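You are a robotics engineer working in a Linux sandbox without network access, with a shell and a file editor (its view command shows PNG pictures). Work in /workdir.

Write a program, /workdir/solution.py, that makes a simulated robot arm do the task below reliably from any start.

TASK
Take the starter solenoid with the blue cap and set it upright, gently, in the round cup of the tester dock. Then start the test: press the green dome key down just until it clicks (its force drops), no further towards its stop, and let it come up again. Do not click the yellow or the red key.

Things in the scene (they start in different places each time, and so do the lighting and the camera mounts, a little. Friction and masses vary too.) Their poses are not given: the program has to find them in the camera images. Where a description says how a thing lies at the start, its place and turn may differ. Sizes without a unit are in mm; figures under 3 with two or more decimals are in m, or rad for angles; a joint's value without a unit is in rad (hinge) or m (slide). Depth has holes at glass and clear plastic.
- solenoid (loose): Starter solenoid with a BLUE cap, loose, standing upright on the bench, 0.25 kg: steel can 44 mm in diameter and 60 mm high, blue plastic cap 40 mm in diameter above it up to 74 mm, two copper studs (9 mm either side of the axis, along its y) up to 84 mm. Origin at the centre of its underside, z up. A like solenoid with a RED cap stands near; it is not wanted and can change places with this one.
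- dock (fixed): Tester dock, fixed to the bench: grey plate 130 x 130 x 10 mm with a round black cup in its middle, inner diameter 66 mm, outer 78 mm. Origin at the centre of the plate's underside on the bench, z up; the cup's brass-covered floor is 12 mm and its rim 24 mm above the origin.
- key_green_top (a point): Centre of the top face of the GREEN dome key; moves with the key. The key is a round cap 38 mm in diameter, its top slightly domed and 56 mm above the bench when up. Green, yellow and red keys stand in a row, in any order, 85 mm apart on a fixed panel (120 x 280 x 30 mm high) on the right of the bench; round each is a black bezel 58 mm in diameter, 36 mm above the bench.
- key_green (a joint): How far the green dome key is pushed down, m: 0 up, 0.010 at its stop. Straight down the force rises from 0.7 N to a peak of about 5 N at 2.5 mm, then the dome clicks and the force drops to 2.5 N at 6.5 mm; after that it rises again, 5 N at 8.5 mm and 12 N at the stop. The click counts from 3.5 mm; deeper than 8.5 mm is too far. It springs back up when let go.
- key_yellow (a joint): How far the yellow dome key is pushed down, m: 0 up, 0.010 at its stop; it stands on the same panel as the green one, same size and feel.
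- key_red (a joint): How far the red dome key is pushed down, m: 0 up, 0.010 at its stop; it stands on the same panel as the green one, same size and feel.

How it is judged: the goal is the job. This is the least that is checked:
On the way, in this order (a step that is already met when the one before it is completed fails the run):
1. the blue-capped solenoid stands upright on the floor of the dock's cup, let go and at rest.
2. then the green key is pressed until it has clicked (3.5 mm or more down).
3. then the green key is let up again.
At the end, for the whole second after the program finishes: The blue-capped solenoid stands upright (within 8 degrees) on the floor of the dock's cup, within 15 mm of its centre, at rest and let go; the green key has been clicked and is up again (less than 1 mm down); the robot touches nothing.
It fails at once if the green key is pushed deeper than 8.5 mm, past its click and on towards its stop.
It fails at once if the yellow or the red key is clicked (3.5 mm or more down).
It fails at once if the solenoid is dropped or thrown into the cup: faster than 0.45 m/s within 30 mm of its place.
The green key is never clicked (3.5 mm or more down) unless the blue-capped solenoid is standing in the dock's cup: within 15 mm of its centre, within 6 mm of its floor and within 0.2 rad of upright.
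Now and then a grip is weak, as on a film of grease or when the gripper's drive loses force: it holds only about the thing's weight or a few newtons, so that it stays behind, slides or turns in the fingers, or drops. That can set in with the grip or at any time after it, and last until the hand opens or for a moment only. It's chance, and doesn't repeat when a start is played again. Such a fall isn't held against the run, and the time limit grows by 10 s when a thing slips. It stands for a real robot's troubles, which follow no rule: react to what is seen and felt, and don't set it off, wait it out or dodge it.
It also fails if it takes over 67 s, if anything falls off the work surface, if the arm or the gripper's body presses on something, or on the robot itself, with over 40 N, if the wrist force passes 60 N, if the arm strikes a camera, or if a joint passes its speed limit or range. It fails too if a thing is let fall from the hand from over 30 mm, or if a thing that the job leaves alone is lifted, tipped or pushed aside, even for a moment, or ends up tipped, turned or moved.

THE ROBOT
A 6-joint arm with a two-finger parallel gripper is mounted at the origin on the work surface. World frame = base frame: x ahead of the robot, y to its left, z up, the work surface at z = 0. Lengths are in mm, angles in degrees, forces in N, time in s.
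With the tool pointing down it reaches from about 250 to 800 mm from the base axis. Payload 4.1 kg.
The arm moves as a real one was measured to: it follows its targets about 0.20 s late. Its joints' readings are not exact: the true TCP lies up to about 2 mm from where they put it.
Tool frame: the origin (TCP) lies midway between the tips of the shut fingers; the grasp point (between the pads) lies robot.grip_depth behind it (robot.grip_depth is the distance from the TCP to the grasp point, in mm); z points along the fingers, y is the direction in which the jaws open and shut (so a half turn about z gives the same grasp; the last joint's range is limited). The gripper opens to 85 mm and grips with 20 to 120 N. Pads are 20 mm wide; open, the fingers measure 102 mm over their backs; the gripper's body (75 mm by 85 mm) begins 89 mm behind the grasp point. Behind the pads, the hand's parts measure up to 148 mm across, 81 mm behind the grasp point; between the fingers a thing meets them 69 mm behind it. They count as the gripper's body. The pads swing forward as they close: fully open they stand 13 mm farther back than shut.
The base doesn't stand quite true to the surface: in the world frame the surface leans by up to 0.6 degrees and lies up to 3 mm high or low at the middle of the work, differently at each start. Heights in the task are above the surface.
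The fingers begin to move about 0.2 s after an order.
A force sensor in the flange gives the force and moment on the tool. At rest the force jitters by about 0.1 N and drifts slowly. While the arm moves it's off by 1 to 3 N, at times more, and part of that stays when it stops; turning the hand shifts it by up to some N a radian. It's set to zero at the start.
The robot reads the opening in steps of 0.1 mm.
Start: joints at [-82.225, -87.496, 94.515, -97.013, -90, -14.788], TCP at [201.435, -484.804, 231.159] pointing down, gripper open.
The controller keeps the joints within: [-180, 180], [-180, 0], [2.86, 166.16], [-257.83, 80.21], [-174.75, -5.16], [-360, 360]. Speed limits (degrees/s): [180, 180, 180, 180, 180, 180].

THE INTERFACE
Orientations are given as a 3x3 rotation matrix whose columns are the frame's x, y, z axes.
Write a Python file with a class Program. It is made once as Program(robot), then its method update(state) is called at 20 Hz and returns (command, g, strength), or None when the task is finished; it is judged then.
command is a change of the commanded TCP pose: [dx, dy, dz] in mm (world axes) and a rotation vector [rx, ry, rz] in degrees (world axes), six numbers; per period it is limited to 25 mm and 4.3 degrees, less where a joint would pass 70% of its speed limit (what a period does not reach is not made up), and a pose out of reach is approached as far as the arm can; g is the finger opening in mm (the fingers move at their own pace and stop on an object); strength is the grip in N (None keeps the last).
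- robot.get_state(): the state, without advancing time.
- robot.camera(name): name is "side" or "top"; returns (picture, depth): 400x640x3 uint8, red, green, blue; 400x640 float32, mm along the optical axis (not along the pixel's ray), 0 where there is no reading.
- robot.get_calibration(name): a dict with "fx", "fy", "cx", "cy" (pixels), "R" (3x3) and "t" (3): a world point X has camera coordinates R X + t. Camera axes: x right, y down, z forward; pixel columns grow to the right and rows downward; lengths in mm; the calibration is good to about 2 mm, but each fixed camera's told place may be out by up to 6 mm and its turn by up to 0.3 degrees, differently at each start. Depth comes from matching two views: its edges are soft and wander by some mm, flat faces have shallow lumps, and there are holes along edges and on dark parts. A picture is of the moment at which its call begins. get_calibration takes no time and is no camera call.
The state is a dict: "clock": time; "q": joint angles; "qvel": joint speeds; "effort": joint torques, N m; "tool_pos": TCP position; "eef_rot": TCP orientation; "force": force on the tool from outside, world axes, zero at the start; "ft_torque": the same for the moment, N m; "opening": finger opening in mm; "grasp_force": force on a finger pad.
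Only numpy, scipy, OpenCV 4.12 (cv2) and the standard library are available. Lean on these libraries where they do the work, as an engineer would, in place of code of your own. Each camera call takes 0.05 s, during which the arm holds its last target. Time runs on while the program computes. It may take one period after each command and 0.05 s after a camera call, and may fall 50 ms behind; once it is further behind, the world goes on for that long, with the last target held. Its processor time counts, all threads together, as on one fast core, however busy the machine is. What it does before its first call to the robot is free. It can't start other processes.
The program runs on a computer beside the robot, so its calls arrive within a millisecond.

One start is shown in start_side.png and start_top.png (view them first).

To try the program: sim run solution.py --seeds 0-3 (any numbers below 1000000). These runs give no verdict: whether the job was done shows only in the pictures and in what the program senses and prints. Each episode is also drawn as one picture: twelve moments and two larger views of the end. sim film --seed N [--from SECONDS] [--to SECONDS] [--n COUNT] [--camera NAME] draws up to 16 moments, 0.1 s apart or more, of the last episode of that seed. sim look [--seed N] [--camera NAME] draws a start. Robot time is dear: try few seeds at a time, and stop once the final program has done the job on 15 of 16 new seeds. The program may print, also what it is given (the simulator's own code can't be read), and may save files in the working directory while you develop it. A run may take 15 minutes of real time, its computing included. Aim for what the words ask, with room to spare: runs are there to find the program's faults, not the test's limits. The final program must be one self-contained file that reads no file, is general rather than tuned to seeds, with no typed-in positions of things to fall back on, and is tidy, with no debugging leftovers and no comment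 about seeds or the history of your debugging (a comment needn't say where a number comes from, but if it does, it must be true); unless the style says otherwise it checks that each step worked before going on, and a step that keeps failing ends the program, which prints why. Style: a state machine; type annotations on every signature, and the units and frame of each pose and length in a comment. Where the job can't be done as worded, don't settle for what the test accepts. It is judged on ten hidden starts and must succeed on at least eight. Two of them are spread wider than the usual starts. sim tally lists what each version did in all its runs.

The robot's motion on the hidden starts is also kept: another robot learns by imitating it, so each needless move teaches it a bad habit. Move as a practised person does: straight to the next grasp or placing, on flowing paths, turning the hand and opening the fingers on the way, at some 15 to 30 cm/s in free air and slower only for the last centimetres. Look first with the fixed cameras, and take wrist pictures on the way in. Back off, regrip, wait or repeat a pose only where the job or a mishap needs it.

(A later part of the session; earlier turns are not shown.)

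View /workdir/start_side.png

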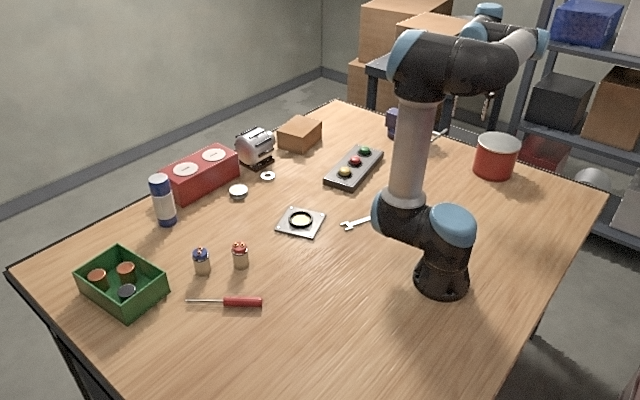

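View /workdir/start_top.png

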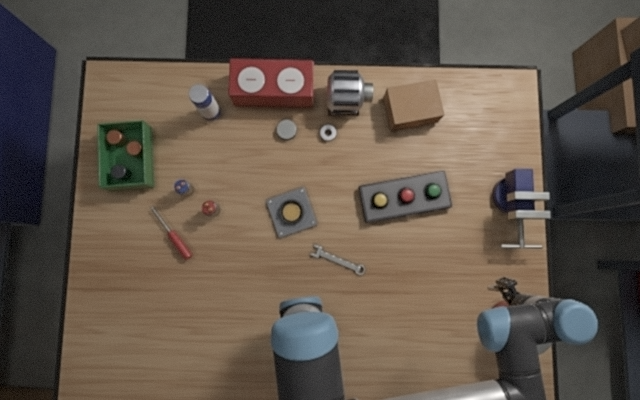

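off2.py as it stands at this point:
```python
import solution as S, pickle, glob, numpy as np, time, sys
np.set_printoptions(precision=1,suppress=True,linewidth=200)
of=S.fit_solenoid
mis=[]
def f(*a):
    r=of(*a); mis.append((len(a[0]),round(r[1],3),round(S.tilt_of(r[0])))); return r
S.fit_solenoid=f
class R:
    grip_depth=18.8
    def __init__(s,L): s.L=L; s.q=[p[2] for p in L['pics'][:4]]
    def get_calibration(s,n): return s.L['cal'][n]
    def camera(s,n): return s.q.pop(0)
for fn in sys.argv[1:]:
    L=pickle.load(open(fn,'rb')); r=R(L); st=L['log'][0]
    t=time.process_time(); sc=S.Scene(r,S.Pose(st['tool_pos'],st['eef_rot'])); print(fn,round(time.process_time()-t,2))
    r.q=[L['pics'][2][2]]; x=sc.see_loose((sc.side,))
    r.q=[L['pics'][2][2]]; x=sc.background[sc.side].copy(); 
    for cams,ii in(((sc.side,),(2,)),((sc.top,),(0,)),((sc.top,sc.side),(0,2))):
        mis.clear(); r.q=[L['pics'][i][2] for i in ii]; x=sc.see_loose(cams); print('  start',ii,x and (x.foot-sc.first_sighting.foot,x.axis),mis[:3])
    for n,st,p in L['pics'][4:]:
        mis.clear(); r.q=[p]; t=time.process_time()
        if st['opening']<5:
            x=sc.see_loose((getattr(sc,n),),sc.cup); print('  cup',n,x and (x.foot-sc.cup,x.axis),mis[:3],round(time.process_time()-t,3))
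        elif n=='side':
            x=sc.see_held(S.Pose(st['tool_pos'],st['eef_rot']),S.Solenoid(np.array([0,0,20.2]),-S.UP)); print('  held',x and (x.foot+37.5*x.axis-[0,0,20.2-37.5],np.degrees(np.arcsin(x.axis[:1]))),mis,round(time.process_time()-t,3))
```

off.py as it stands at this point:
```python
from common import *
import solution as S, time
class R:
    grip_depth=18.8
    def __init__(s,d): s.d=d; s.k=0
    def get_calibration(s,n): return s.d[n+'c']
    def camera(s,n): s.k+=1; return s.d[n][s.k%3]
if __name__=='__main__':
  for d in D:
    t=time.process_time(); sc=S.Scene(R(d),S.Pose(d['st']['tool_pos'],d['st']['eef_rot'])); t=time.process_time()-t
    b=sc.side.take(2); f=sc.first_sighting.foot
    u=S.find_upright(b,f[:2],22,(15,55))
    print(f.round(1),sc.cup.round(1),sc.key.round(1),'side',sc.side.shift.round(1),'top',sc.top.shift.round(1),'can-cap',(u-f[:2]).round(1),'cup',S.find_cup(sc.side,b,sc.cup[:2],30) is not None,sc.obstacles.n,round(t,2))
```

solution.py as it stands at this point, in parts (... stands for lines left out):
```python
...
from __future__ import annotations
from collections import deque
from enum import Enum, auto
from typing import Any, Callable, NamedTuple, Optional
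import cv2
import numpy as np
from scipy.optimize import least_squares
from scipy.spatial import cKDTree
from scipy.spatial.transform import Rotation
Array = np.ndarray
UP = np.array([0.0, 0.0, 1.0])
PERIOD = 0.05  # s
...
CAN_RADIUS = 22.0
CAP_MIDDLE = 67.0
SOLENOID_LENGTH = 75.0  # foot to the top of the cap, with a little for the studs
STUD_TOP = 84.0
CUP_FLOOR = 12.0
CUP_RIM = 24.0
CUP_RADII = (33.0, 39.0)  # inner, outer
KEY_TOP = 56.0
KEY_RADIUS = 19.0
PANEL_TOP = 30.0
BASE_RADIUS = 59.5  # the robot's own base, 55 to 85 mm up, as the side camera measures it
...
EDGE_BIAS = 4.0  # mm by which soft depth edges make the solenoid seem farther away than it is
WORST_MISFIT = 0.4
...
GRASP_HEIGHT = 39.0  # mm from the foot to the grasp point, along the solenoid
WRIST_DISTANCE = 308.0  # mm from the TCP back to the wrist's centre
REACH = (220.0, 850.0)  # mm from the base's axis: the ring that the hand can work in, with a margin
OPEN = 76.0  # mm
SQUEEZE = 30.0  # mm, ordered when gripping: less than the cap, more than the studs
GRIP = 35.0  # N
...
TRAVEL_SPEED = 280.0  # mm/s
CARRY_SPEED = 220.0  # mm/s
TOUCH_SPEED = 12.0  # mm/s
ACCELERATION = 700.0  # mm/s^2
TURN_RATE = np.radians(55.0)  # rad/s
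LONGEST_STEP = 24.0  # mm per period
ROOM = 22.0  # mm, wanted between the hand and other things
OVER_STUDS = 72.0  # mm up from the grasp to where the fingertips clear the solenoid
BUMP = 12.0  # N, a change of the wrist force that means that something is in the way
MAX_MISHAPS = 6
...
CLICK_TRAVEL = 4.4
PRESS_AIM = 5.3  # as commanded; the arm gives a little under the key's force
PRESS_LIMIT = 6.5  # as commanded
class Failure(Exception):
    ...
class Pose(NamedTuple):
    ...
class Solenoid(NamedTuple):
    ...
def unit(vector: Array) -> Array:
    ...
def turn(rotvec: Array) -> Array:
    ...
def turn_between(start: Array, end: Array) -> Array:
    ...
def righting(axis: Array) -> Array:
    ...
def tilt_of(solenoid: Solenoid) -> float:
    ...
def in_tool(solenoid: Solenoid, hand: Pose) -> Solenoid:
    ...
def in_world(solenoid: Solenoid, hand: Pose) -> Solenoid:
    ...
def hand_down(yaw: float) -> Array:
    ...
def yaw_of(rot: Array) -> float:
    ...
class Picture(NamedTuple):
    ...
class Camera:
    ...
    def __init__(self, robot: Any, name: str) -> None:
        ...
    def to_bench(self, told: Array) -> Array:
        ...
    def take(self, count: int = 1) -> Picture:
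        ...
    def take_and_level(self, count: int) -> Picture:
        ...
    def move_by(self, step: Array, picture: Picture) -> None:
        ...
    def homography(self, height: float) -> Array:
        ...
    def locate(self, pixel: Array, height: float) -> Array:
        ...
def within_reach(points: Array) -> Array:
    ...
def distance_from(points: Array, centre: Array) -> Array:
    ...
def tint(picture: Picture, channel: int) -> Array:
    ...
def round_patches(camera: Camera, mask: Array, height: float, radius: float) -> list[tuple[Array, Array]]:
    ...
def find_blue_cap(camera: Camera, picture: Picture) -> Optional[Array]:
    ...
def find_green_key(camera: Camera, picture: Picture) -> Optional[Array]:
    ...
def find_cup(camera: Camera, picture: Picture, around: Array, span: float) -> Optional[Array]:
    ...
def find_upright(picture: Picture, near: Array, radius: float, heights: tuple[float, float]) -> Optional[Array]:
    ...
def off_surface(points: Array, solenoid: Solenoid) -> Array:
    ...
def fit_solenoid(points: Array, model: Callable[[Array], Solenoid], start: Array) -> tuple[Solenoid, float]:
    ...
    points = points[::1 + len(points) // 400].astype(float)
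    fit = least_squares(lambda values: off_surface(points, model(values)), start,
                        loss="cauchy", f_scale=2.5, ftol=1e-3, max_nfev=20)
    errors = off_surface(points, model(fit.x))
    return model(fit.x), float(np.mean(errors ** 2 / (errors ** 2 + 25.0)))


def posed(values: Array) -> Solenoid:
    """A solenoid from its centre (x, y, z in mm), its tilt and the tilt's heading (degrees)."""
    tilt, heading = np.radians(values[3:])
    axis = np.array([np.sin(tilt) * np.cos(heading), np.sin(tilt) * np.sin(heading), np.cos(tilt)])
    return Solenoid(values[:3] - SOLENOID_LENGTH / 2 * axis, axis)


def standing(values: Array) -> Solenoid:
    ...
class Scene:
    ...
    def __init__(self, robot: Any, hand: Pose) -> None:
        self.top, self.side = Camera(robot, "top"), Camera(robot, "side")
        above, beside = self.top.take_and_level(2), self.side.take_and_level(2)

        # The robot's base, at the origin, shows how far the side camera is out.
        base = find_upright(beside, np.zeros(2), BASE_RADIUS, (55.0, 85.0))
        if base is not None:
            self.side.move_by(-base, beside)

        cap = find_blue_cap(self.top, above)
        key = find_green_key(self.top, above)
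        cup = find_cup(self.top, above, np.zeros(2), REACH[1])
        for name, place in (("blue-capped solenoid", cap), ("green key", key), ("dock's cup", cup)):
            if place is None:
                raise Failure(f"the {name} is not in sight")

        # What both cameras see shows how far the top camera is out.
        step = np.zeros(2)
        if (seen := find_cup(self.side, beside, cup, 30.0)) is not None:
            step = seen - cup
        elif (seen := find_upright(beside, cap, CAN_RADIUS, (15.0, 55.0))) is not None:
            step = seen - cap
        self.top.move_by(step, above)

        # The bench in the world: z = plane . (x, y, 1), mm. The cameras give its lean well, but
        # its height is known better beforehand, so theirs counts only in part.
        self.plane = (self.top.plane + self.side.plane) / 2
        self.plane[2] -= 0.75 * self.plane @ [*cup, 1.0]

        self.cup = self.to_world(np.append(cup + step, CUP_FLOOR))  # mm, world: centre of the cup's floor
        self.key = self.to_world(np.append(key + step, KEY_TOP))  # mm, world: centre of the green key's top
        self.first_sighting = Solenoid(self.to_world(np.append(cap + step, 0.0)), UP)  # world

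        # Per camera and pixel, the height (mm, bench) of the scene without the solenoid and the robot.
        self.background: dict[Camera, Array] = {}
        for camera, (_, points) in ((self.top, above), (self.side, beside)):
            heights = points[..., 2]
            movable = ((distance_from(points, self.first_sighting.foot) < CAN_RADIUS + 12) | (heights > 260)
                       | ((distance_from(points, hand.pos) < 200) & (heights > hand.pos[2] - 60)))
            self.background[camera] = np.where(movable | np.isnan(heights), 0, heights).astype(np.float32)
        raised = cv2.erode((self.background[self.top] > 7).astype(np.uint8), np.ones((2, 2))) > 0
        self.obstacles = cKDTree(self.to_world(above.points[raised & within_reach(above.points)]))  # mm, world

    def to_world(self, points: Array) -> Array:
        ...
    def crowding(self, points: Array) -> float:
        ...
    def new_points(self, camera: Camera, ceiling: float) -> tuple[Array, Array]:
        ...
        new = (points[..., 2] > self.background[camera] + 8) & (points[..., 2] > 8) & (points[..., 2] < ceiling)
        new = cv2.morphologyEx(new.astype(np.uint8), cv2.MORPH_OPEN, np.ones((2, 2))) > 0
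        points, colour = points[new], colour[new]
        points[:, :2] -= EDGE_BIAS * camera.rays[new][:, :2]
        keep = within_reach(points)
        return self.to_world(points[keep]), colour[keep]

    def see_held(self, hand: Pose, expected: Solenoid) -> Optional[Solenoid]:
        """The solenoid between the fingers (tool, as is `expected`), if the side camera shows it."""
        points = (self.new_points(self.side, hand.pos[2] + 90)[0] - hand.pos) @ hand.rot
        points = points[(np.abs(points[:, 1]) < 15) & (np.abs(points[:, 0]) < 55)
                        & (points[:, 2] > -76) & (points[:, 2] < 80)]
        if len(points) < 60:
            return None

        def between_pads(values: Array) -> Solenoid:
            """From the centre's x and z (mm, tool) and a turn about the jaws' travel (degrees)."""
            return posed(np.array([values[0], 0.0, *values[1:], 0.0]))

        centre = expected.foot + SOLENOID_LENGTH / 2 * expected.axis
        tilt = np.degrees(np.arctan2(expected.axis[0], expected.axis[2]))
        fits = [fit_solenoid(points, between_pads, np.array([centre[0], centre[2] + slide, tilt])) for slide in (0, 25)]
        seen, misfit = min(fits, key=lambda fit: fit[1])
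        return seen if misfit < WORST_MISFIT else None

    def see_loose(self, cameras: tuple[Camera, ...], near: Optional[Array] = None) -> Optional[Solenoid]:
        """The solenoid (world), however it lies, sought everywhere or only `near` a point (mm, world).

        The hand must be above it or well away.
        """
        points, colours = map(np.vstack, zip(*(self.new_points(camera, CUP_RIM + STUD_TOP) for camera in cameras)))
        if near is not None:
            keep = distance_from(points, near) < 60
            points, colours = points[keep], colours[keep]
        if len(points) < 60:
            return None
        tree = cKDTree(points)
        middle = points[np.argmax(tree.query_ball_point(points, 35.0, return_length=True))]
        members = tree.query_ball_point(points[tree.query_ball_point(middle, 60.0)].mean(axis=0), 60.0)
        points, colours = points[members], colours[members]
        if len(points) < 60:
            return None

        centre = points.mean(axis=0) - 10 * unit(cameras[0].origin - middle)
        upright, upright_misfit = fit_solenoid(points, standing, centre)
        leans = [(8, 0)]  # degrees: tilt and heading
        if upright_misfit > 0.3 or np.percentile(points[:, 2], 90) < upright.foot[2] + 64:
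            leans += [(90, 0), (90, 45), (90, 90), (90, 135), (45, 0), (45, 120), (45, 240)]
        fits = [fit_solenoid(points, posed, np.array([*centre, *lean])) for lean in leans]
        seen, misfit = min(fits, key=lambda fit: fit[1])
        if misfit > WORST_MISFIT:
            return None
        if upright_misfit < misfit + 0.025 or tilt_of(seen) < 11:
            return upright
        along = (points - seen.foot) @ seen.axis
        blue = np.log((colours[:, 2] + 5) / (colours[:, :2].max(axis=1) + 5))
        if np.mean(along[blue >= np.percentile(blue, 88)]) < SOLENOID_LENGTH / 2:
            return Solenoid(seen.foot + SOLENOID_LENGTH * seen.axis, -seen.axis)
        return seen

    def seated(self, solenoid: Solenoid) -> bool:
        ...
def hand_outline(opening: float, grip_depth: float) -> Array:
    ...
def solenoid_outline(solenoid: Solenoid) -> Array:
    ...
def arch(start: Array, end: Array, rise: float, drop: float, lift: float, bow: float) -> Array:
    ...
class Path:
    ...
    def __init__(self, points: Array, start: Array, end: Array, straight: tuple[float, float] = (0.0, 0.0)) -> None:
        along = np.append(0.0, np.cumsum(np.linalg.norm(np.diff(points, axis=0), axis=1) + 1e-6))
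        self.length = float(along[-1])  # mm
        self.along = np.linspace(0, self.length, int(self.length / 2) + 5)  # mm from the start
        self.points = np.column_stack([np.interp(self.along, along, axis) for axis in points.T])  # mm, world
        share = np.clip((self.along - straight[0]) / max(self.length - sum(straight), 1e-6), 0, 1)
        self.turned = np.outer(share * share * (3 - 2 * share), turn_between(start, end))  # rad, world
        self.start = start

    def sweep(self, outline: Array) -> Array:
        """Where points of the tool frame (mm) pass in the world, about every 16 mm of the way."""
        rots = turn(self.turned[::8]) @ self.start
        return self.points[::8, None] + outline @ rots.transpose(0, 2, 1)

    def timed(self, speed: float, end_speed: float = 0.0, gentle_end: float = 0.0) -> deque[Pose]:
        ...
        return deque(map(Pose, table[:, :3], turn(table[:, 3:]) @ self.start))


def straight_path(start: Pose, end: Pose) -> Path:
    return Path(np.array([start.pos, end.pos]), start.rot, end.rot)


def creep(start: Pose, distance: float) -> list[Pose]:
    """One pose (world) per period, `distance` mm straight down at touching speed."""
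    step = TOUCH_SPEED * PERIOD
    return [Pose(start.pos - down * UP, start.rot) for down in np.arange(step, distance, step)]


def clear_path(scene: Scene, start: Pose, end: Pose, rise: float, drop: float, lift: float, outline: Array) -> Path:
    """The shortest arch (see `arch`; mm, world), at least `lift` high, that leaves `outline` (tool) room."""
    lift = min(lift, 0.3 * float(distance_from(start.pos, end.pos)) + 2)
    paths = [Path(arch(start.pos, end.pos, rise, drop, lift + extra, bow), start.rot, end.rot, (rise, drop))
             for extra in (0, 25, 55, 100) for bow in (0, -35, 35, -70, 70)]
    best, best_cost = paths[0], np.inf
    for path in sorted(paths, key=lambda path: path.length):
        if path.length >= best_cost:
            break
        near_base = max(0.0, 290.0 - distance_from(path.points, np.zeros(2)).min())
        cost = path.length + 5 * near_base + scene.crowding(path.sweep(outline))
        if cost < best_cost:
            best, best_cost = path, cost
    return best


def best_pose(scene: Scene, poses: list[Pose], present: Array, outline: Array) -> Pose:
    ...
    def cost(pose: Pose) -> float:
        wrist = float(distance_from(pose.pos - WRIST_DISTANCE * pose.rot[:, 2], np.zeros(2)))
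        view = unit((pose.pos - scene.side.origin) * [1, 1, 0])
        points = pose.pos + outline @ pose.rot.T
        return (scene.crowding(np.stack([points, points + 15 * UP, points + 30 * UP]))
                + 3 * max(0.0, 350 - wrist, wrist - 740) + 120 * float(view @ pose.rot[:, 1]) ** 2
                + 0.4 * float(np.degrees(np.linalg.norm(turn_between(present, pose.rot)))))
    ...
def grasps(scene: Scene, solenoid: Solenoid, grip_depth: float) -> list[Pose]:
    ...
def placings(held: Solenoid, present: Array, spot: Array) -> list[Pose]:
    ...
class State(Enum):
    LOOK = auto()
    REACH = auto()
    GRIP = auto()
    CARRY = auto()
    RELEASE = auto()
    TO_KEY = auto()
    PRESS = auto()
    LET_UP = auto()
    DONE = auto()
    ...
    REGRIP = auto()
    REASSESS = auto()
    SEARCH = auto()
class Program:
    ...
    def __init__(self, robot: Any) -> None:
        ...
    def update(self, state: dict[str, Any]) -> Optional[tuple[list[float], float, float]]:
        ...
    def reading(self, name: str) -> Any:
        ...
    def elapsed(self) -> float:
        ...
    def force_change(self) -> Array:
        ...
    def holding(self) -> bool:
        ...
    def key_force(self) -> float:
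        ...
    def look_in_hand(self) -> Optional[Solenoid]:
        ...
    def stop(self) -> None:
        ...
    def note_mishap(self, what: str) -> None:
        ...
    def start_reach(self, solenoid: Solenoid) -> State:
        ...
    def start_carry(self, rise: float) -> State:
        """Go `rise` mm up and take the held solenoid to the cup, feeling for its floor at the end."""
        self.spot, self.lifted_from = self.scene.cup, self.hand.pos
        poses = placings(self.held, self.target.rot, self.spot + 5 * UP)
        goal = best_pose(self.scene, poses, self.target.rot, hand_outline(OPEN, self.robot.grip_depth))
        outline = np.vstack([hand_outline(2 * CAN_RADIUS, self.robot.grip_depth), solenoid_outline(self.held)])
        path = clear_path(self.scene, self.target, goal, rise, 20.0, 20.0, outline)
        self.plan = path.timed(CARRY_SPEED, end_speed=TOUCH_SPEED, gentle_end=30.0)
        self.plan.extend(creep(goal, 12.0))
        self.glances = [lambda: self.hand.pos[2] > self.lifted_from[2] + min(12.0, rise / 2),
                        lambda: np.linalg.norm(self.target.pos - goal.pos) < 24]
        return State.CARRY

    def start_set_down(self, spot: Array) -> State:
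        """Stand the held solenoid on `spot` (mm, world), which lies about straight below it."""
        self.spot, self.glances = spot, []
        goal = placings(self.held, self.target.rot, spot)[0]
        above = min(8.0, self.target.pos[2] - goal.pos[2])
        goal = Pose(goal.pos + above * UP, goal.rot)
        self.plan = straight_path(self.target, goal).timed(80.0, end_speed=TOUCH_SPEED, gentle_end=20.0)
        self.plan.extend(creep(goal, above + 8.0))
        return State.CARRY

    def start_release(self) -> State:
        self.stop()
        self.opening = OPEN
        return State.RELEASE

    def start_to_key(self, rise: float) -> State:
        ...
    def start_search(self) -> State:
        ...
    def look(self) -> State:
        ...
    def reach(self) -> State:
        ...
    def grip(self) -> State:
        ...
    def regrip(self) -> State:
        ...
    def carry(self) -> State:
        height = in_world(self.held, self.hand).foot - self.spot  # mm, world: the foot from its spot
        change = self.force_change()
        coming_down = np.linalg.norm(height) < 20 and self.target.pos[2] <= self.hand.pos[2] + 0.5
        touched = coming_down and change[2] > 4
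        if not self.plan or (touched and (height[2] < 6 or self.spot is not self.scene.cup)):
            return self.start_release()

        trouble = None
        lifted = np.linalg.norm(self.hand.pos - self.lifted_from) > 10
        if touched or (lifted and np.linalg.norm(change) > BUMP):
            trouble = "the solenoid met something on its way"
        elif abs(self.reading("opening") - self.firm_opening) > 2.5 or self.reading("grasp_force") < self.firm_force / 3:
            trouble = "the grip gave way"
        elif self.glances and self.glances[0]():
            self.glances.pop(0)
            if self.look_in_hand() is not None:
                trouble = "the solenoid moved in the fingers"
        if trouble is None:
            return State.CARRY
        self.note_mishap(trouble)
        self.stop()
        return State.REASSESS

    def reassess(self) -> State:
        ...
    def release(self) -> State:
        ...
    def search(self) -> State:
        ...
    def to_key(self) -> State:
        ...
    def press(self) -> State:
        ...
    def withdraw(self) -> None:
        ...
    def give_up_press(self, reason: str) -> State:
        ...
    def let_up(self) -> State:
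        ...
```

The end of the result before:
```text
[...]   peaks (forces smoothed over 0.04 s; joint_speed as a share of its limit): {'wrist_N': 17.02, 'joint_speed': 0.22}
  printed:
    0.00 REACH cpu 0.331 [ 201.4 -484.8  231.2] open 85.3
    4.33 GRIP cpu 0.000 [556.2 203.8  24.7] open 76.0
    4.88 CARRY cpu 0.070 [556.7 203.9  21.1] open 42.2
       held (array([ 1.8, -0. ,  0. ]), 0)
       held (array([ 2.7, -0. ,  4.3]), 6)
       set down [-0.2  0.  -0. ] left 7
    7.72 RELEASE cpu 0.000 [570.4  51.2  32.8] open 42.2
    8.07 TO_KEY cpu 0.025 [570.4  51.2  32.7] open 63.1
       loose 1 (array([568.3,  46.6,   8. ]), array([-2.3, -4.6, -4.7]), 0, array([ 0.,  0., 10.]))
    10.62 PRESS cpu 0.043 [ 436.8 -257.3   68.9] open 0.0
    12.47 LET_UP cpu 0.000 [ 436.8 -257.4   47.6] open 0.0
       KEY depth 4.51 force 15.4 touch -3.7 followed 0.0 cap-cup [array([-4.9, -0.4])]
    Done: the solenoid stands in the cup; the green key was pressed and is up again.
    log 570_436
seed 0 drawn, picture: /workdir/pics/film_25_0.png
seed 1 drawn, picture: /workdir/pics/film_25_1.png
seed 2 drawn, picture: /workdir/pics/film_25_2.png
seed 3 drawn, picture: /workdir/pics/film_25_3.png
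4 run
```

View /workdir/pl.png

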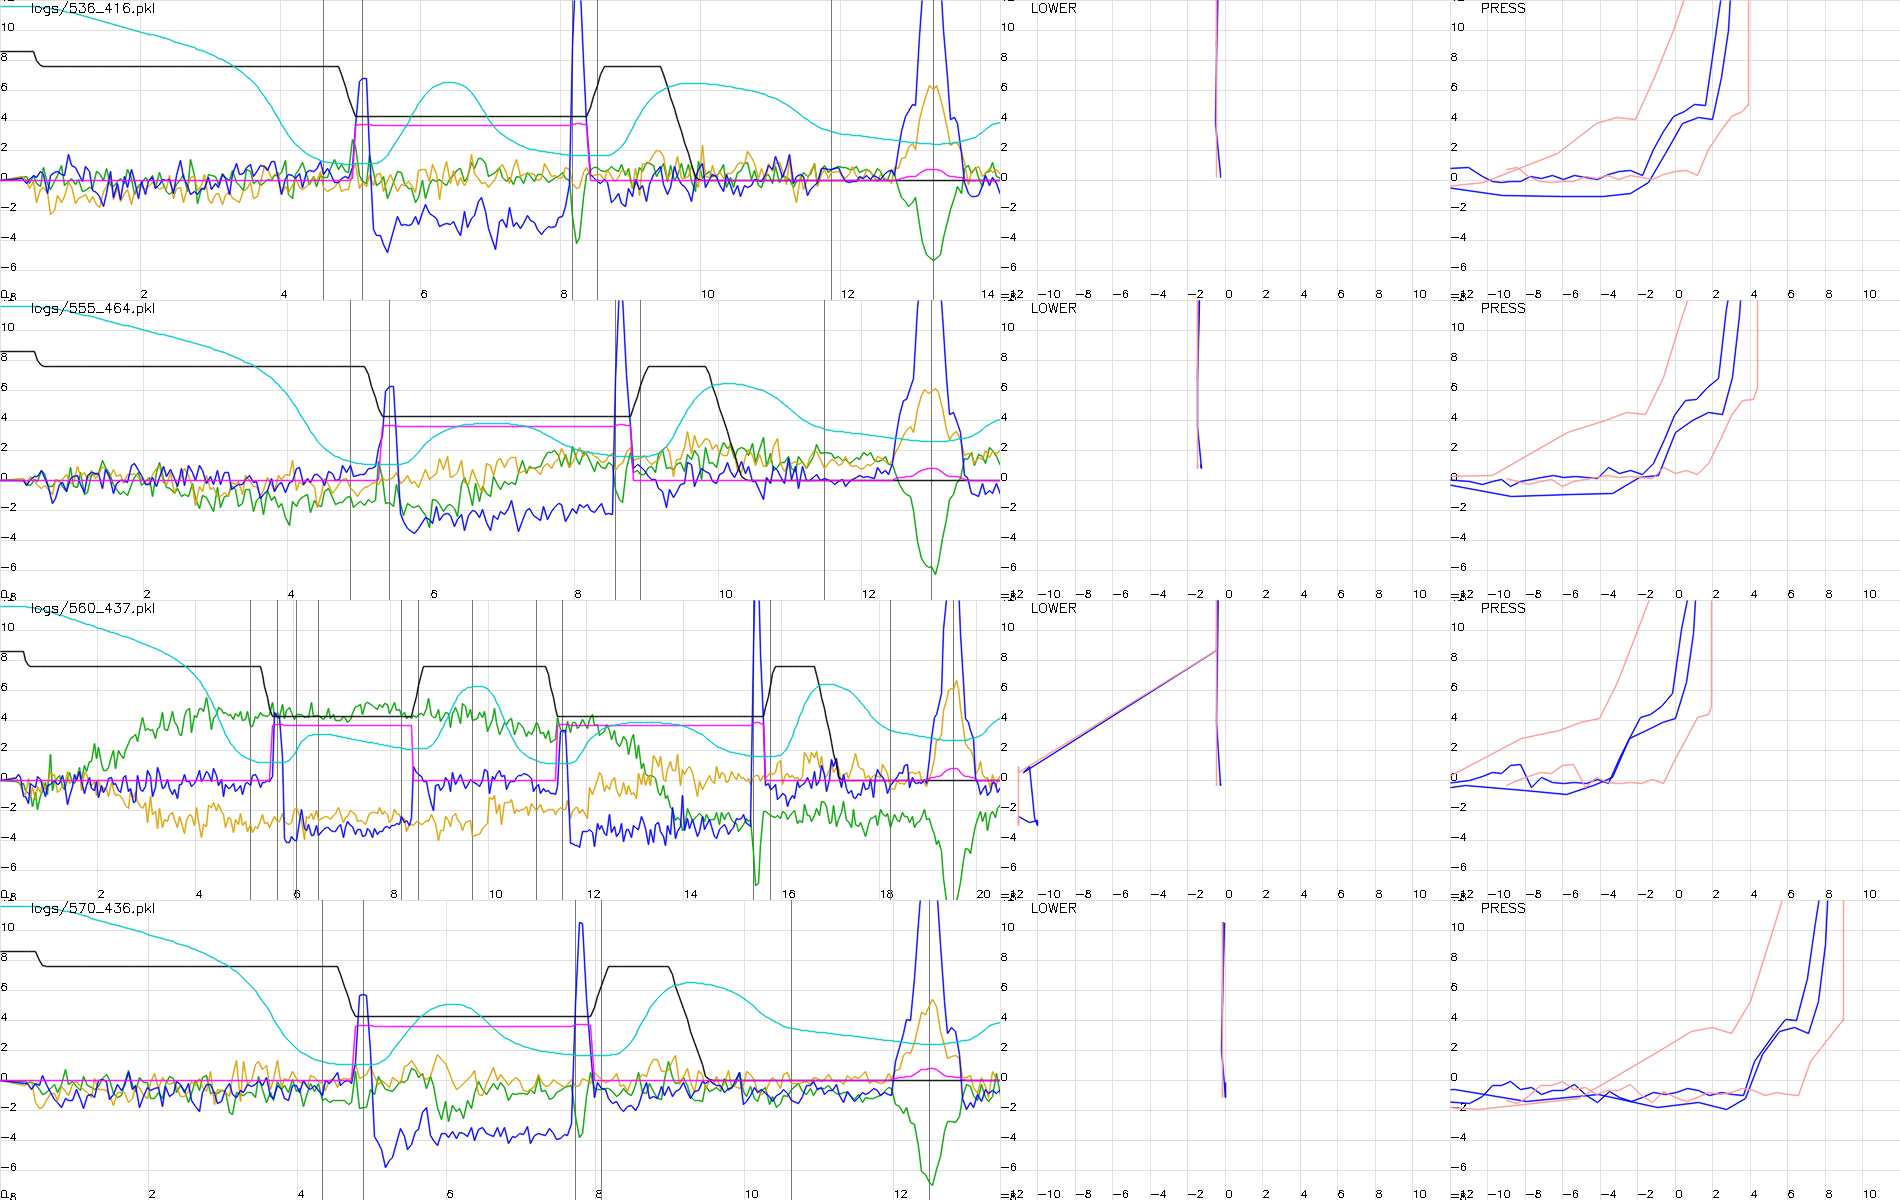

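```bash
cd /workdir; cat > off3.py <<'E'
exec(open('off2.py').read().split('for fn in')[0])
import cv2
T=[]
for fn in sys.argv[1:]:
    L=pickle.load(open(fn,'rb')); r=R(L); st=L['log'][0]; sc=S.Scene(r,S.Pose(st['tool_pos'],st['eef_rot'])); c=L['cal']['side']
    for n,st,p in L['pics'][4:]:
        if n!='side' or not 30<st['opening']<50: continue
        r.q=[p]; h=S.Pose(st['tool_pos'],st['eef_rot'])
        P=(sc.new_points(sc.side,h.pos[2]+90)[0]-h.pos)@h.rot; P=P[(abs(P[:,1])<15)&(abs(P[:,0])<55)]
        im=np.full((320,240,3),255,np.uint8); cv2.rectangle(im,(120-44,200-110),(120+44,200+40),(0,200,0))
        for x,y,z in P: cv2.circle(im,(int(120+2*x),int(200+2*z)),1,(0,0,0) if abs(y)<8 else (0,0,255))
        q=c['R']@h.pos+c['t'];u=int(q[0]/q[2]*c['fx']+c['cx']);v=int(q[1]/q[2]*c['fy']+c['cy'])
        T.append(np.vstack([im,cv2.resize(p[0][v-35:v+25,u-24:u+24,::-1],None,fx=5,fy=5,interpolation=cv2.INTER_CUBIC)]))
while len(T)%5: T.append(T[0]*0)
cv2.imwrite('z.png',np.vstack([np.hstack(T[i:i+5]) for i in range(0,len(T),5)]))
E
python3 off3.py logs/560* logs/536* logs/555* logs/570*
```

View /workdir/z.png

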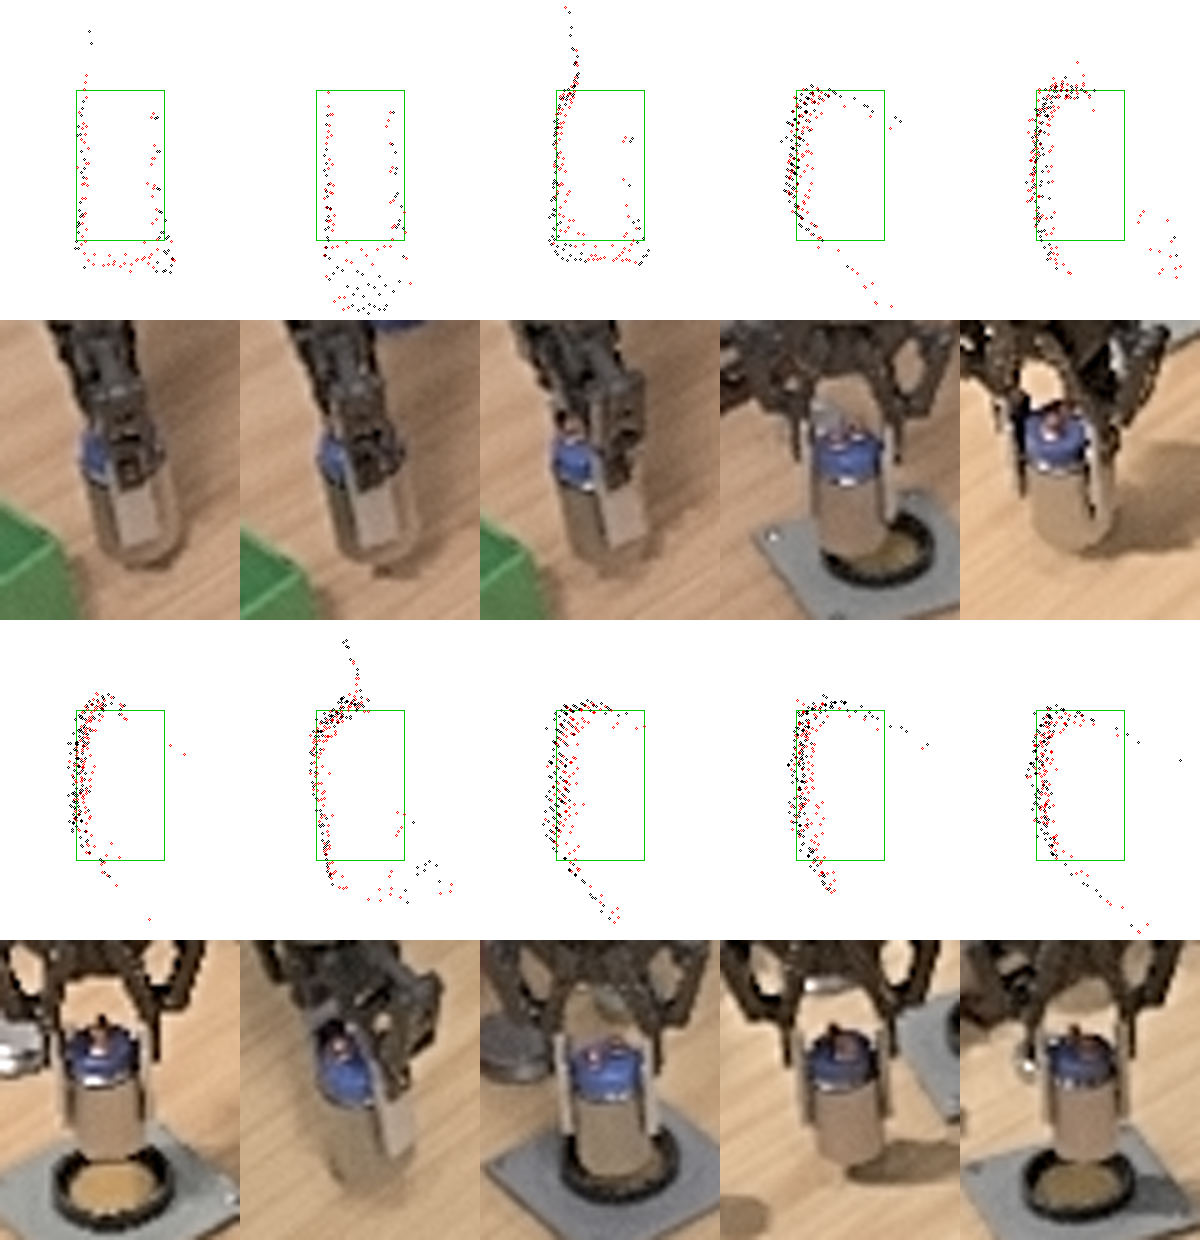

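```bash
cd /workdir; python3 - <<'E'
s=open('solution.py').read()
def rep(a,b):
    global s
    assert s.count(a)==1,(s.count(a),a); s=s.replace(a,b)
rep('''def posed(''','''def set_by_cap(points: Array, solenoid: Solenoid) -> Optional[Solenoid]:
    """A fitted solenoid slid along its axis to the cap's top, which depth shows better than the foot.

    Points (mm) and both solenoids are in one frame. None if the top is not in view.
    """
    along = (points - solenoid.foot) @ solenoid.axis
    radial = np.linalg.norm(points - solenoid.foot - np.outer(along, solenoid.axis), axis=1)
    top = along[(radial < 14) & (along > SOLENOID_LENGTH / 2)]
    if len(top) < 8:
        return None
    return Solenoid(solenoid.foot + (np.median(top) - SOLENOID_LENGTH) * solenoid.axis, solenoid.axis)


def posed(''')
rep("return seen if misfit < WORST_MISFIT else None","return set_by_cap(points, seen) if misfit < WORST_MISFIT else None")
rep('''        points = (self.new_points(self.side, hand.pos[2] + 90)[0]''','''        if self.finger_in_view(hand) > 0.55:
            return None
        points = (self.new_points(self.side, hand.pos[2] + 90)[0]''')
rep('''    def see_held(''','''    def finger_in_view(self, hand: Pose) -> float:
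        """From 0, when the side camera looks between the fingers of `hand` (world), to 1, at a finger's back."""
        return abs(float(unit((hand.pos - self.side.origin) * [1, 1, 0]) @ hand.rot[:, 1]))

    def see_held(''')
rep('''        view = unit((pose.pos - scene.side.origin) * [1, 1, 0])
''','')
rep("120 * float(view @ pose.rot[:, 1]) ** 2","120 * scene.finger_in_view(pose) ** 2")
rep("            return upright\n","            return set_by_cap(points, upright)\n")
rep('''            movable = ((distance_from(points, self.first_sighting.foot) < CAN_RADIUS + 12) | (heights > 260)
''','''            solenoid = (distance_from(points, self.first_sighting.foot) < CAN_RADIUS + 6) & (heights > 8)
            movable = ((cv2.dilate(solenoid.astype(np.uint8), np.ones((7, 7))) > 0) | (heights > 260)
''')
rep('''        """Where points of the tool frame (mm) pass in the world, about every 16 mm of the way."""
        rots = turn(self.turned[::8]) @ self.start
        return self.points[::8, None] + outline @ rots.transpose(0, 2, 1)
''','''        """Where points of the tool frame (mm) pass in the world, about every 16 mm between the straight ends."""
        first, last = np.searchsorted(self.along, [self.straight[0], self.length - self.straight[1]]) - [0, 1]
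        picks = np.linspace(first, last, abs(last - first) // 8 + 2).astype(int)
        rots = turn(self.turned[picks]) @ self.start
        return self.points[picks, None] + outline @ rots.transpose(0, 2, 1)
''')
rep("        self.start = start\n","        self.start, self.straight = start, straight\n")
rep("rise, 20.0, 20.0, outline)","rise, 24.0, 18.0, outline)")
rep('''        self.plan.extend(creep(goal, 12.0))
''','''        self.plan.extend(self.feel_down(goal))
''')
rep('''        self.plan.extend(creep(goal, above + 8.0))
''','''        self.plan.extend(self.feel_down(goal))
''')
rep('''    def start_release(''','''    def feel_down(self, start: Pose) -> list[Pose]:
        """Poses (world) down from `start` to below where the foot meets its spot, even if it has not slid."""
        step = TOUCH_SPEED * PERIOD
        lowest = self.spot[2] + GRASP_HEIGHT + self.robot.grip_depth * start.rot[2, 2] - 8
        lowest = min(lowest, start.pos[2] - 8)
        return [Pose(start.pos - down * UP, start.rot) for down in np.arange(step, start.pos[2] - lowest, step)]

    def start_release(''')
a=s.index('def creep('); b=s.index('def clear_path'); s=s[:a]+s[b:]
rep('''        coming_down = np.linalg.norm(height) < 20 and self.target.pos[2] <= self.hand.pos[2] + 0.5
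        touched = coming_down and change[2] > 4
''','''        touched = np.hypot(*height[:2]) < 12 and self.target.pos[2] < self.hand.pos[2] and change[2] > 4
''')
open('solution.py','w').write(s)
E
python3 off2.py logs/* | grep -v "(0, 2)"
cat > off4.py <<'E'
from off import *
np.set_printoptions(precision=1,suppress=True)
ims=[]
for d in D:
    r=R(d); P=S.Program(r); st=dict(d['st']); P.update(st); sc=P.scene; pl=list(P.plan); g=pl[-1]
    P.target=P.hand=g; P.held=S.in_tool(P.solenoid,g); P.start_carry(36.); c=list(P.plan); P.target=c[-8]; P.start_to_key(72.); k=list(P.plan)
    print('yaw',*[round(np.degrees(S.yaw_of(x.rot))) for x in (pl[0],g,c[-1])],'view %.2f %.2f'%(sc.finger_in_view(g),sc.finger_in_view(c[-1])),'top z',max(x.pos[2] for x in c).round(),max(x.pos[2] for x in k).round(),'T',len(pl)/20,len(c)/20,len(k)/20)
    im=np.full((450,640,3),255,np.uint8); px=lambda p:np.c_[320-p[...,1]/2,450-p[...,0]/2].astype(np.int32)
    O=sc.obstacles.data
    for (u,v),z in zip(px(O),O[:,2]): cv2.circle(im,(int(u),int(v)),1,(int(220-min(z,180)),)*3,-1)
    for p,col in((pl,(255,0,0)),(c,(0,0,255)),(k,(0,160,0))): cv2.polylines(im,[px(np.array([x.pos for x in p]))],False,col)
    cv2.polylines(im,[px(np.array([g.pos+47*g.rot[:,1],g.pos-47*g.rot[:,1]]))],False,(255,0,255),3); ims.append(im)
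cv2.imwrite('z.png',np.vstack([np.hstack(ims[i:i+3]) for i in range(0,12,3)]))
E
python3 off4.py
```

View /workdir/z.png

```text
logs/536_416.pkl 0.21
  start (2,) (array([1.7, 1. , 1.4]), array([0., 0., 1.])) [(368, 0.21, 0), (368, 0.209, 2)]
  start (0,) (array([0.6, 1. , 1.4]), array([0., 0., 1.])) [(238, 0.225, 0), (238, 0.195, 6)]
  held (array([0.2, 0. , 0.3]), array([2.1])) [(226, 0.31, 178), (226, 0.312, 179)] 0.019
  held (array([ 0.5,  0. , -2.4]), array([4.2])) [(239, 0.182, 176), (239, 0.183, 176)] 0.025
  cup side (array([-1.2, -2.8,  7.4]), array([0., 0., 1.])) [(316, 0.211, 0), (316, 0.202, 4)] 0.022
  cup top (array([-1.1,  5.3, -0.8]), array([0., 0., 1.])) [(233, 0.234, 0), (233, 0.182, 7)] 0.027
  cup top (array([-1.2,  5.2, -1.7]), array([0., 0., 1.])) [(171, 0.247, 0), (171, 0.182, 9)] 0.026
logs/555_464.pkl 0.23
  start (2,) (array([ 4.1, -0.1, -1.2]), array([0., 0., 1.])) [(443, 0.186, 0), (443, 0.181, 4)]
  start (0,) (array([1.5, 5.3, 2.3]), array([0., 0., 1.])) [(284, 0.233, 0), (284, 0.199, 8)]
  held None [] 0.0
  held (array([ 0.5,  0. , -1.8]), array([2.8])) [(256, 0.246, 177), (256, 0.246, 177)] 0.026
  cup side (array([-5. , -3.2,  2.7]), array([0., 0., 1.])) [(284, 0.228, 0), (284, 0.181, 8)] 0.029
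  cup top (array([-2.3,  1.9, -1.8]), array([0., 0., 1.])) [(237, 0.243, 0), (237, 0.181, 8)] 0.026
  cup top (array([-3. ,  2.5, -0.7]), array([0., 0., 1.])) [(238, 0.248, 0), (238, 0.194, 8)] 0.028
logs/560_437.pkl 0.22
  start (2,) (array([-0.5, -1.2,  0.5]), array([0., 0., 1.])) [(406, 0.146, 0), (406, 0.139, 3)]
  start (0,) (array([0.3, 0.2, 1.7]), array([0., 0., 1.])) [(308, 0.235, 0), (308, 0.177, 8)]
  held None [] 0.0
  held None [] 0.0
  held None [] 0.0
  held None [] 0.0
  held (array([-1.1,  0. ,  3. ]), array([2.7])) [(212, 0.253, 177), (212, 0.254, 179)] 0.02
  cup side (array([ 1.1,  4. , -0.1]), array([0., 0., 1.])) [(277, 0.243, 0), (277, 0.226, 9)] 0.03
  cup top (array([-0.8,  4.8, -1.6]), array([0., 0., 1.])) [(246, 0.254, 0), (246, 0.19, 11)] 0.021
  cup top (array([-0.4,  3. ,  0.1]), array([0., 0., 1.])) [(265, 0.263, 0), (265, 0.205, 9)] 0.025
logs/570_436.pkl 0.19
  start (2,) (array([ 2.6, -0.9,  1.2]), array([0., 0., 1.])) [(333, 0.177, 0), (333, 0.173, 2)]
  start (0,) (array([-2. , -0.3,  1.3]), array([0., 0., 1.])) [(255, 0.25, 0), (255, 0.2, 8)]
  held (array([ 1.8,  0. , -2.1]), array([0.1])) [(264, 0.23, 180), (264, 0.23, 180)] 0.02
  held (array([2.5, 0. , 2.5]), array([-5.7])) [(223, 0.246, 177), (223, 0.244, 174)] 0.025
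  cup side (array([-2.3, -4.6, -3.8]), array([0., 0., 1.])) [(287, 0.218, 0), (287, 0.208, 5)] 0.024
  cup top (array([ 0.4, -1.4, -0.1]), array([0., 0., 1.])) [(193, 0.231, 0), (193, 0.182, 6)] 0.022
  cup top (array([-2.6, -0.3, -1.4]), array([0., 0., 1.])) [(197, 0.169, 0), (197, 0.155, 4)] 0.028
yaw -157 -140 -140 view 0.39 0.08 top z 78.0 126.0 T 4.8 4.3 2.45
yaw -157 -130 -130 view 0.11 0.04 top z 76.0 126.0 T 4.55 3.6 2.55
yaw -157 -130 -130 view 0.05 0.01 top z 78.0 127.0 T 4.3 3.15 3.35
yaw -157 -130 -130 view 0.03 0.06 top z 78.0 128.0 T 4.0 2.9 2.55
yaw -157 -130 -120 view 0.13 0.16 top z 77.0 127.0 T 4.6 4.3 2.7
yaw -157 -130 -130 view 0.13 0.04 top z 77.0 127.0 T 4.35 3.15 2.55
yaw -157 -140 -150 view 0.17 0.27 top z 77.0 127.0 T 4.05 3.05 2.5
yaw -157 -130 -130 view 0.03 0.05 top z 79.0 129.0 T 4.3 3.9 2.45
yaw -157 -140 -140 view 0.14 0.10 top z 77.0 128.0 T 4.0 2.75 2.45
yaw -157 -130 -130 view 0.09 0.05 top z 75.0 126.0 T 4.35 3.0 2.8
yaw -157 -120 -130 view 0.13 0.07 top z 76.0 128.0 T 4.15 3.55 2.35
yaw -157 -130 -140 view 0.08 0.09 top z 78.0 128.0 T 4.35 3.05 2.7
```

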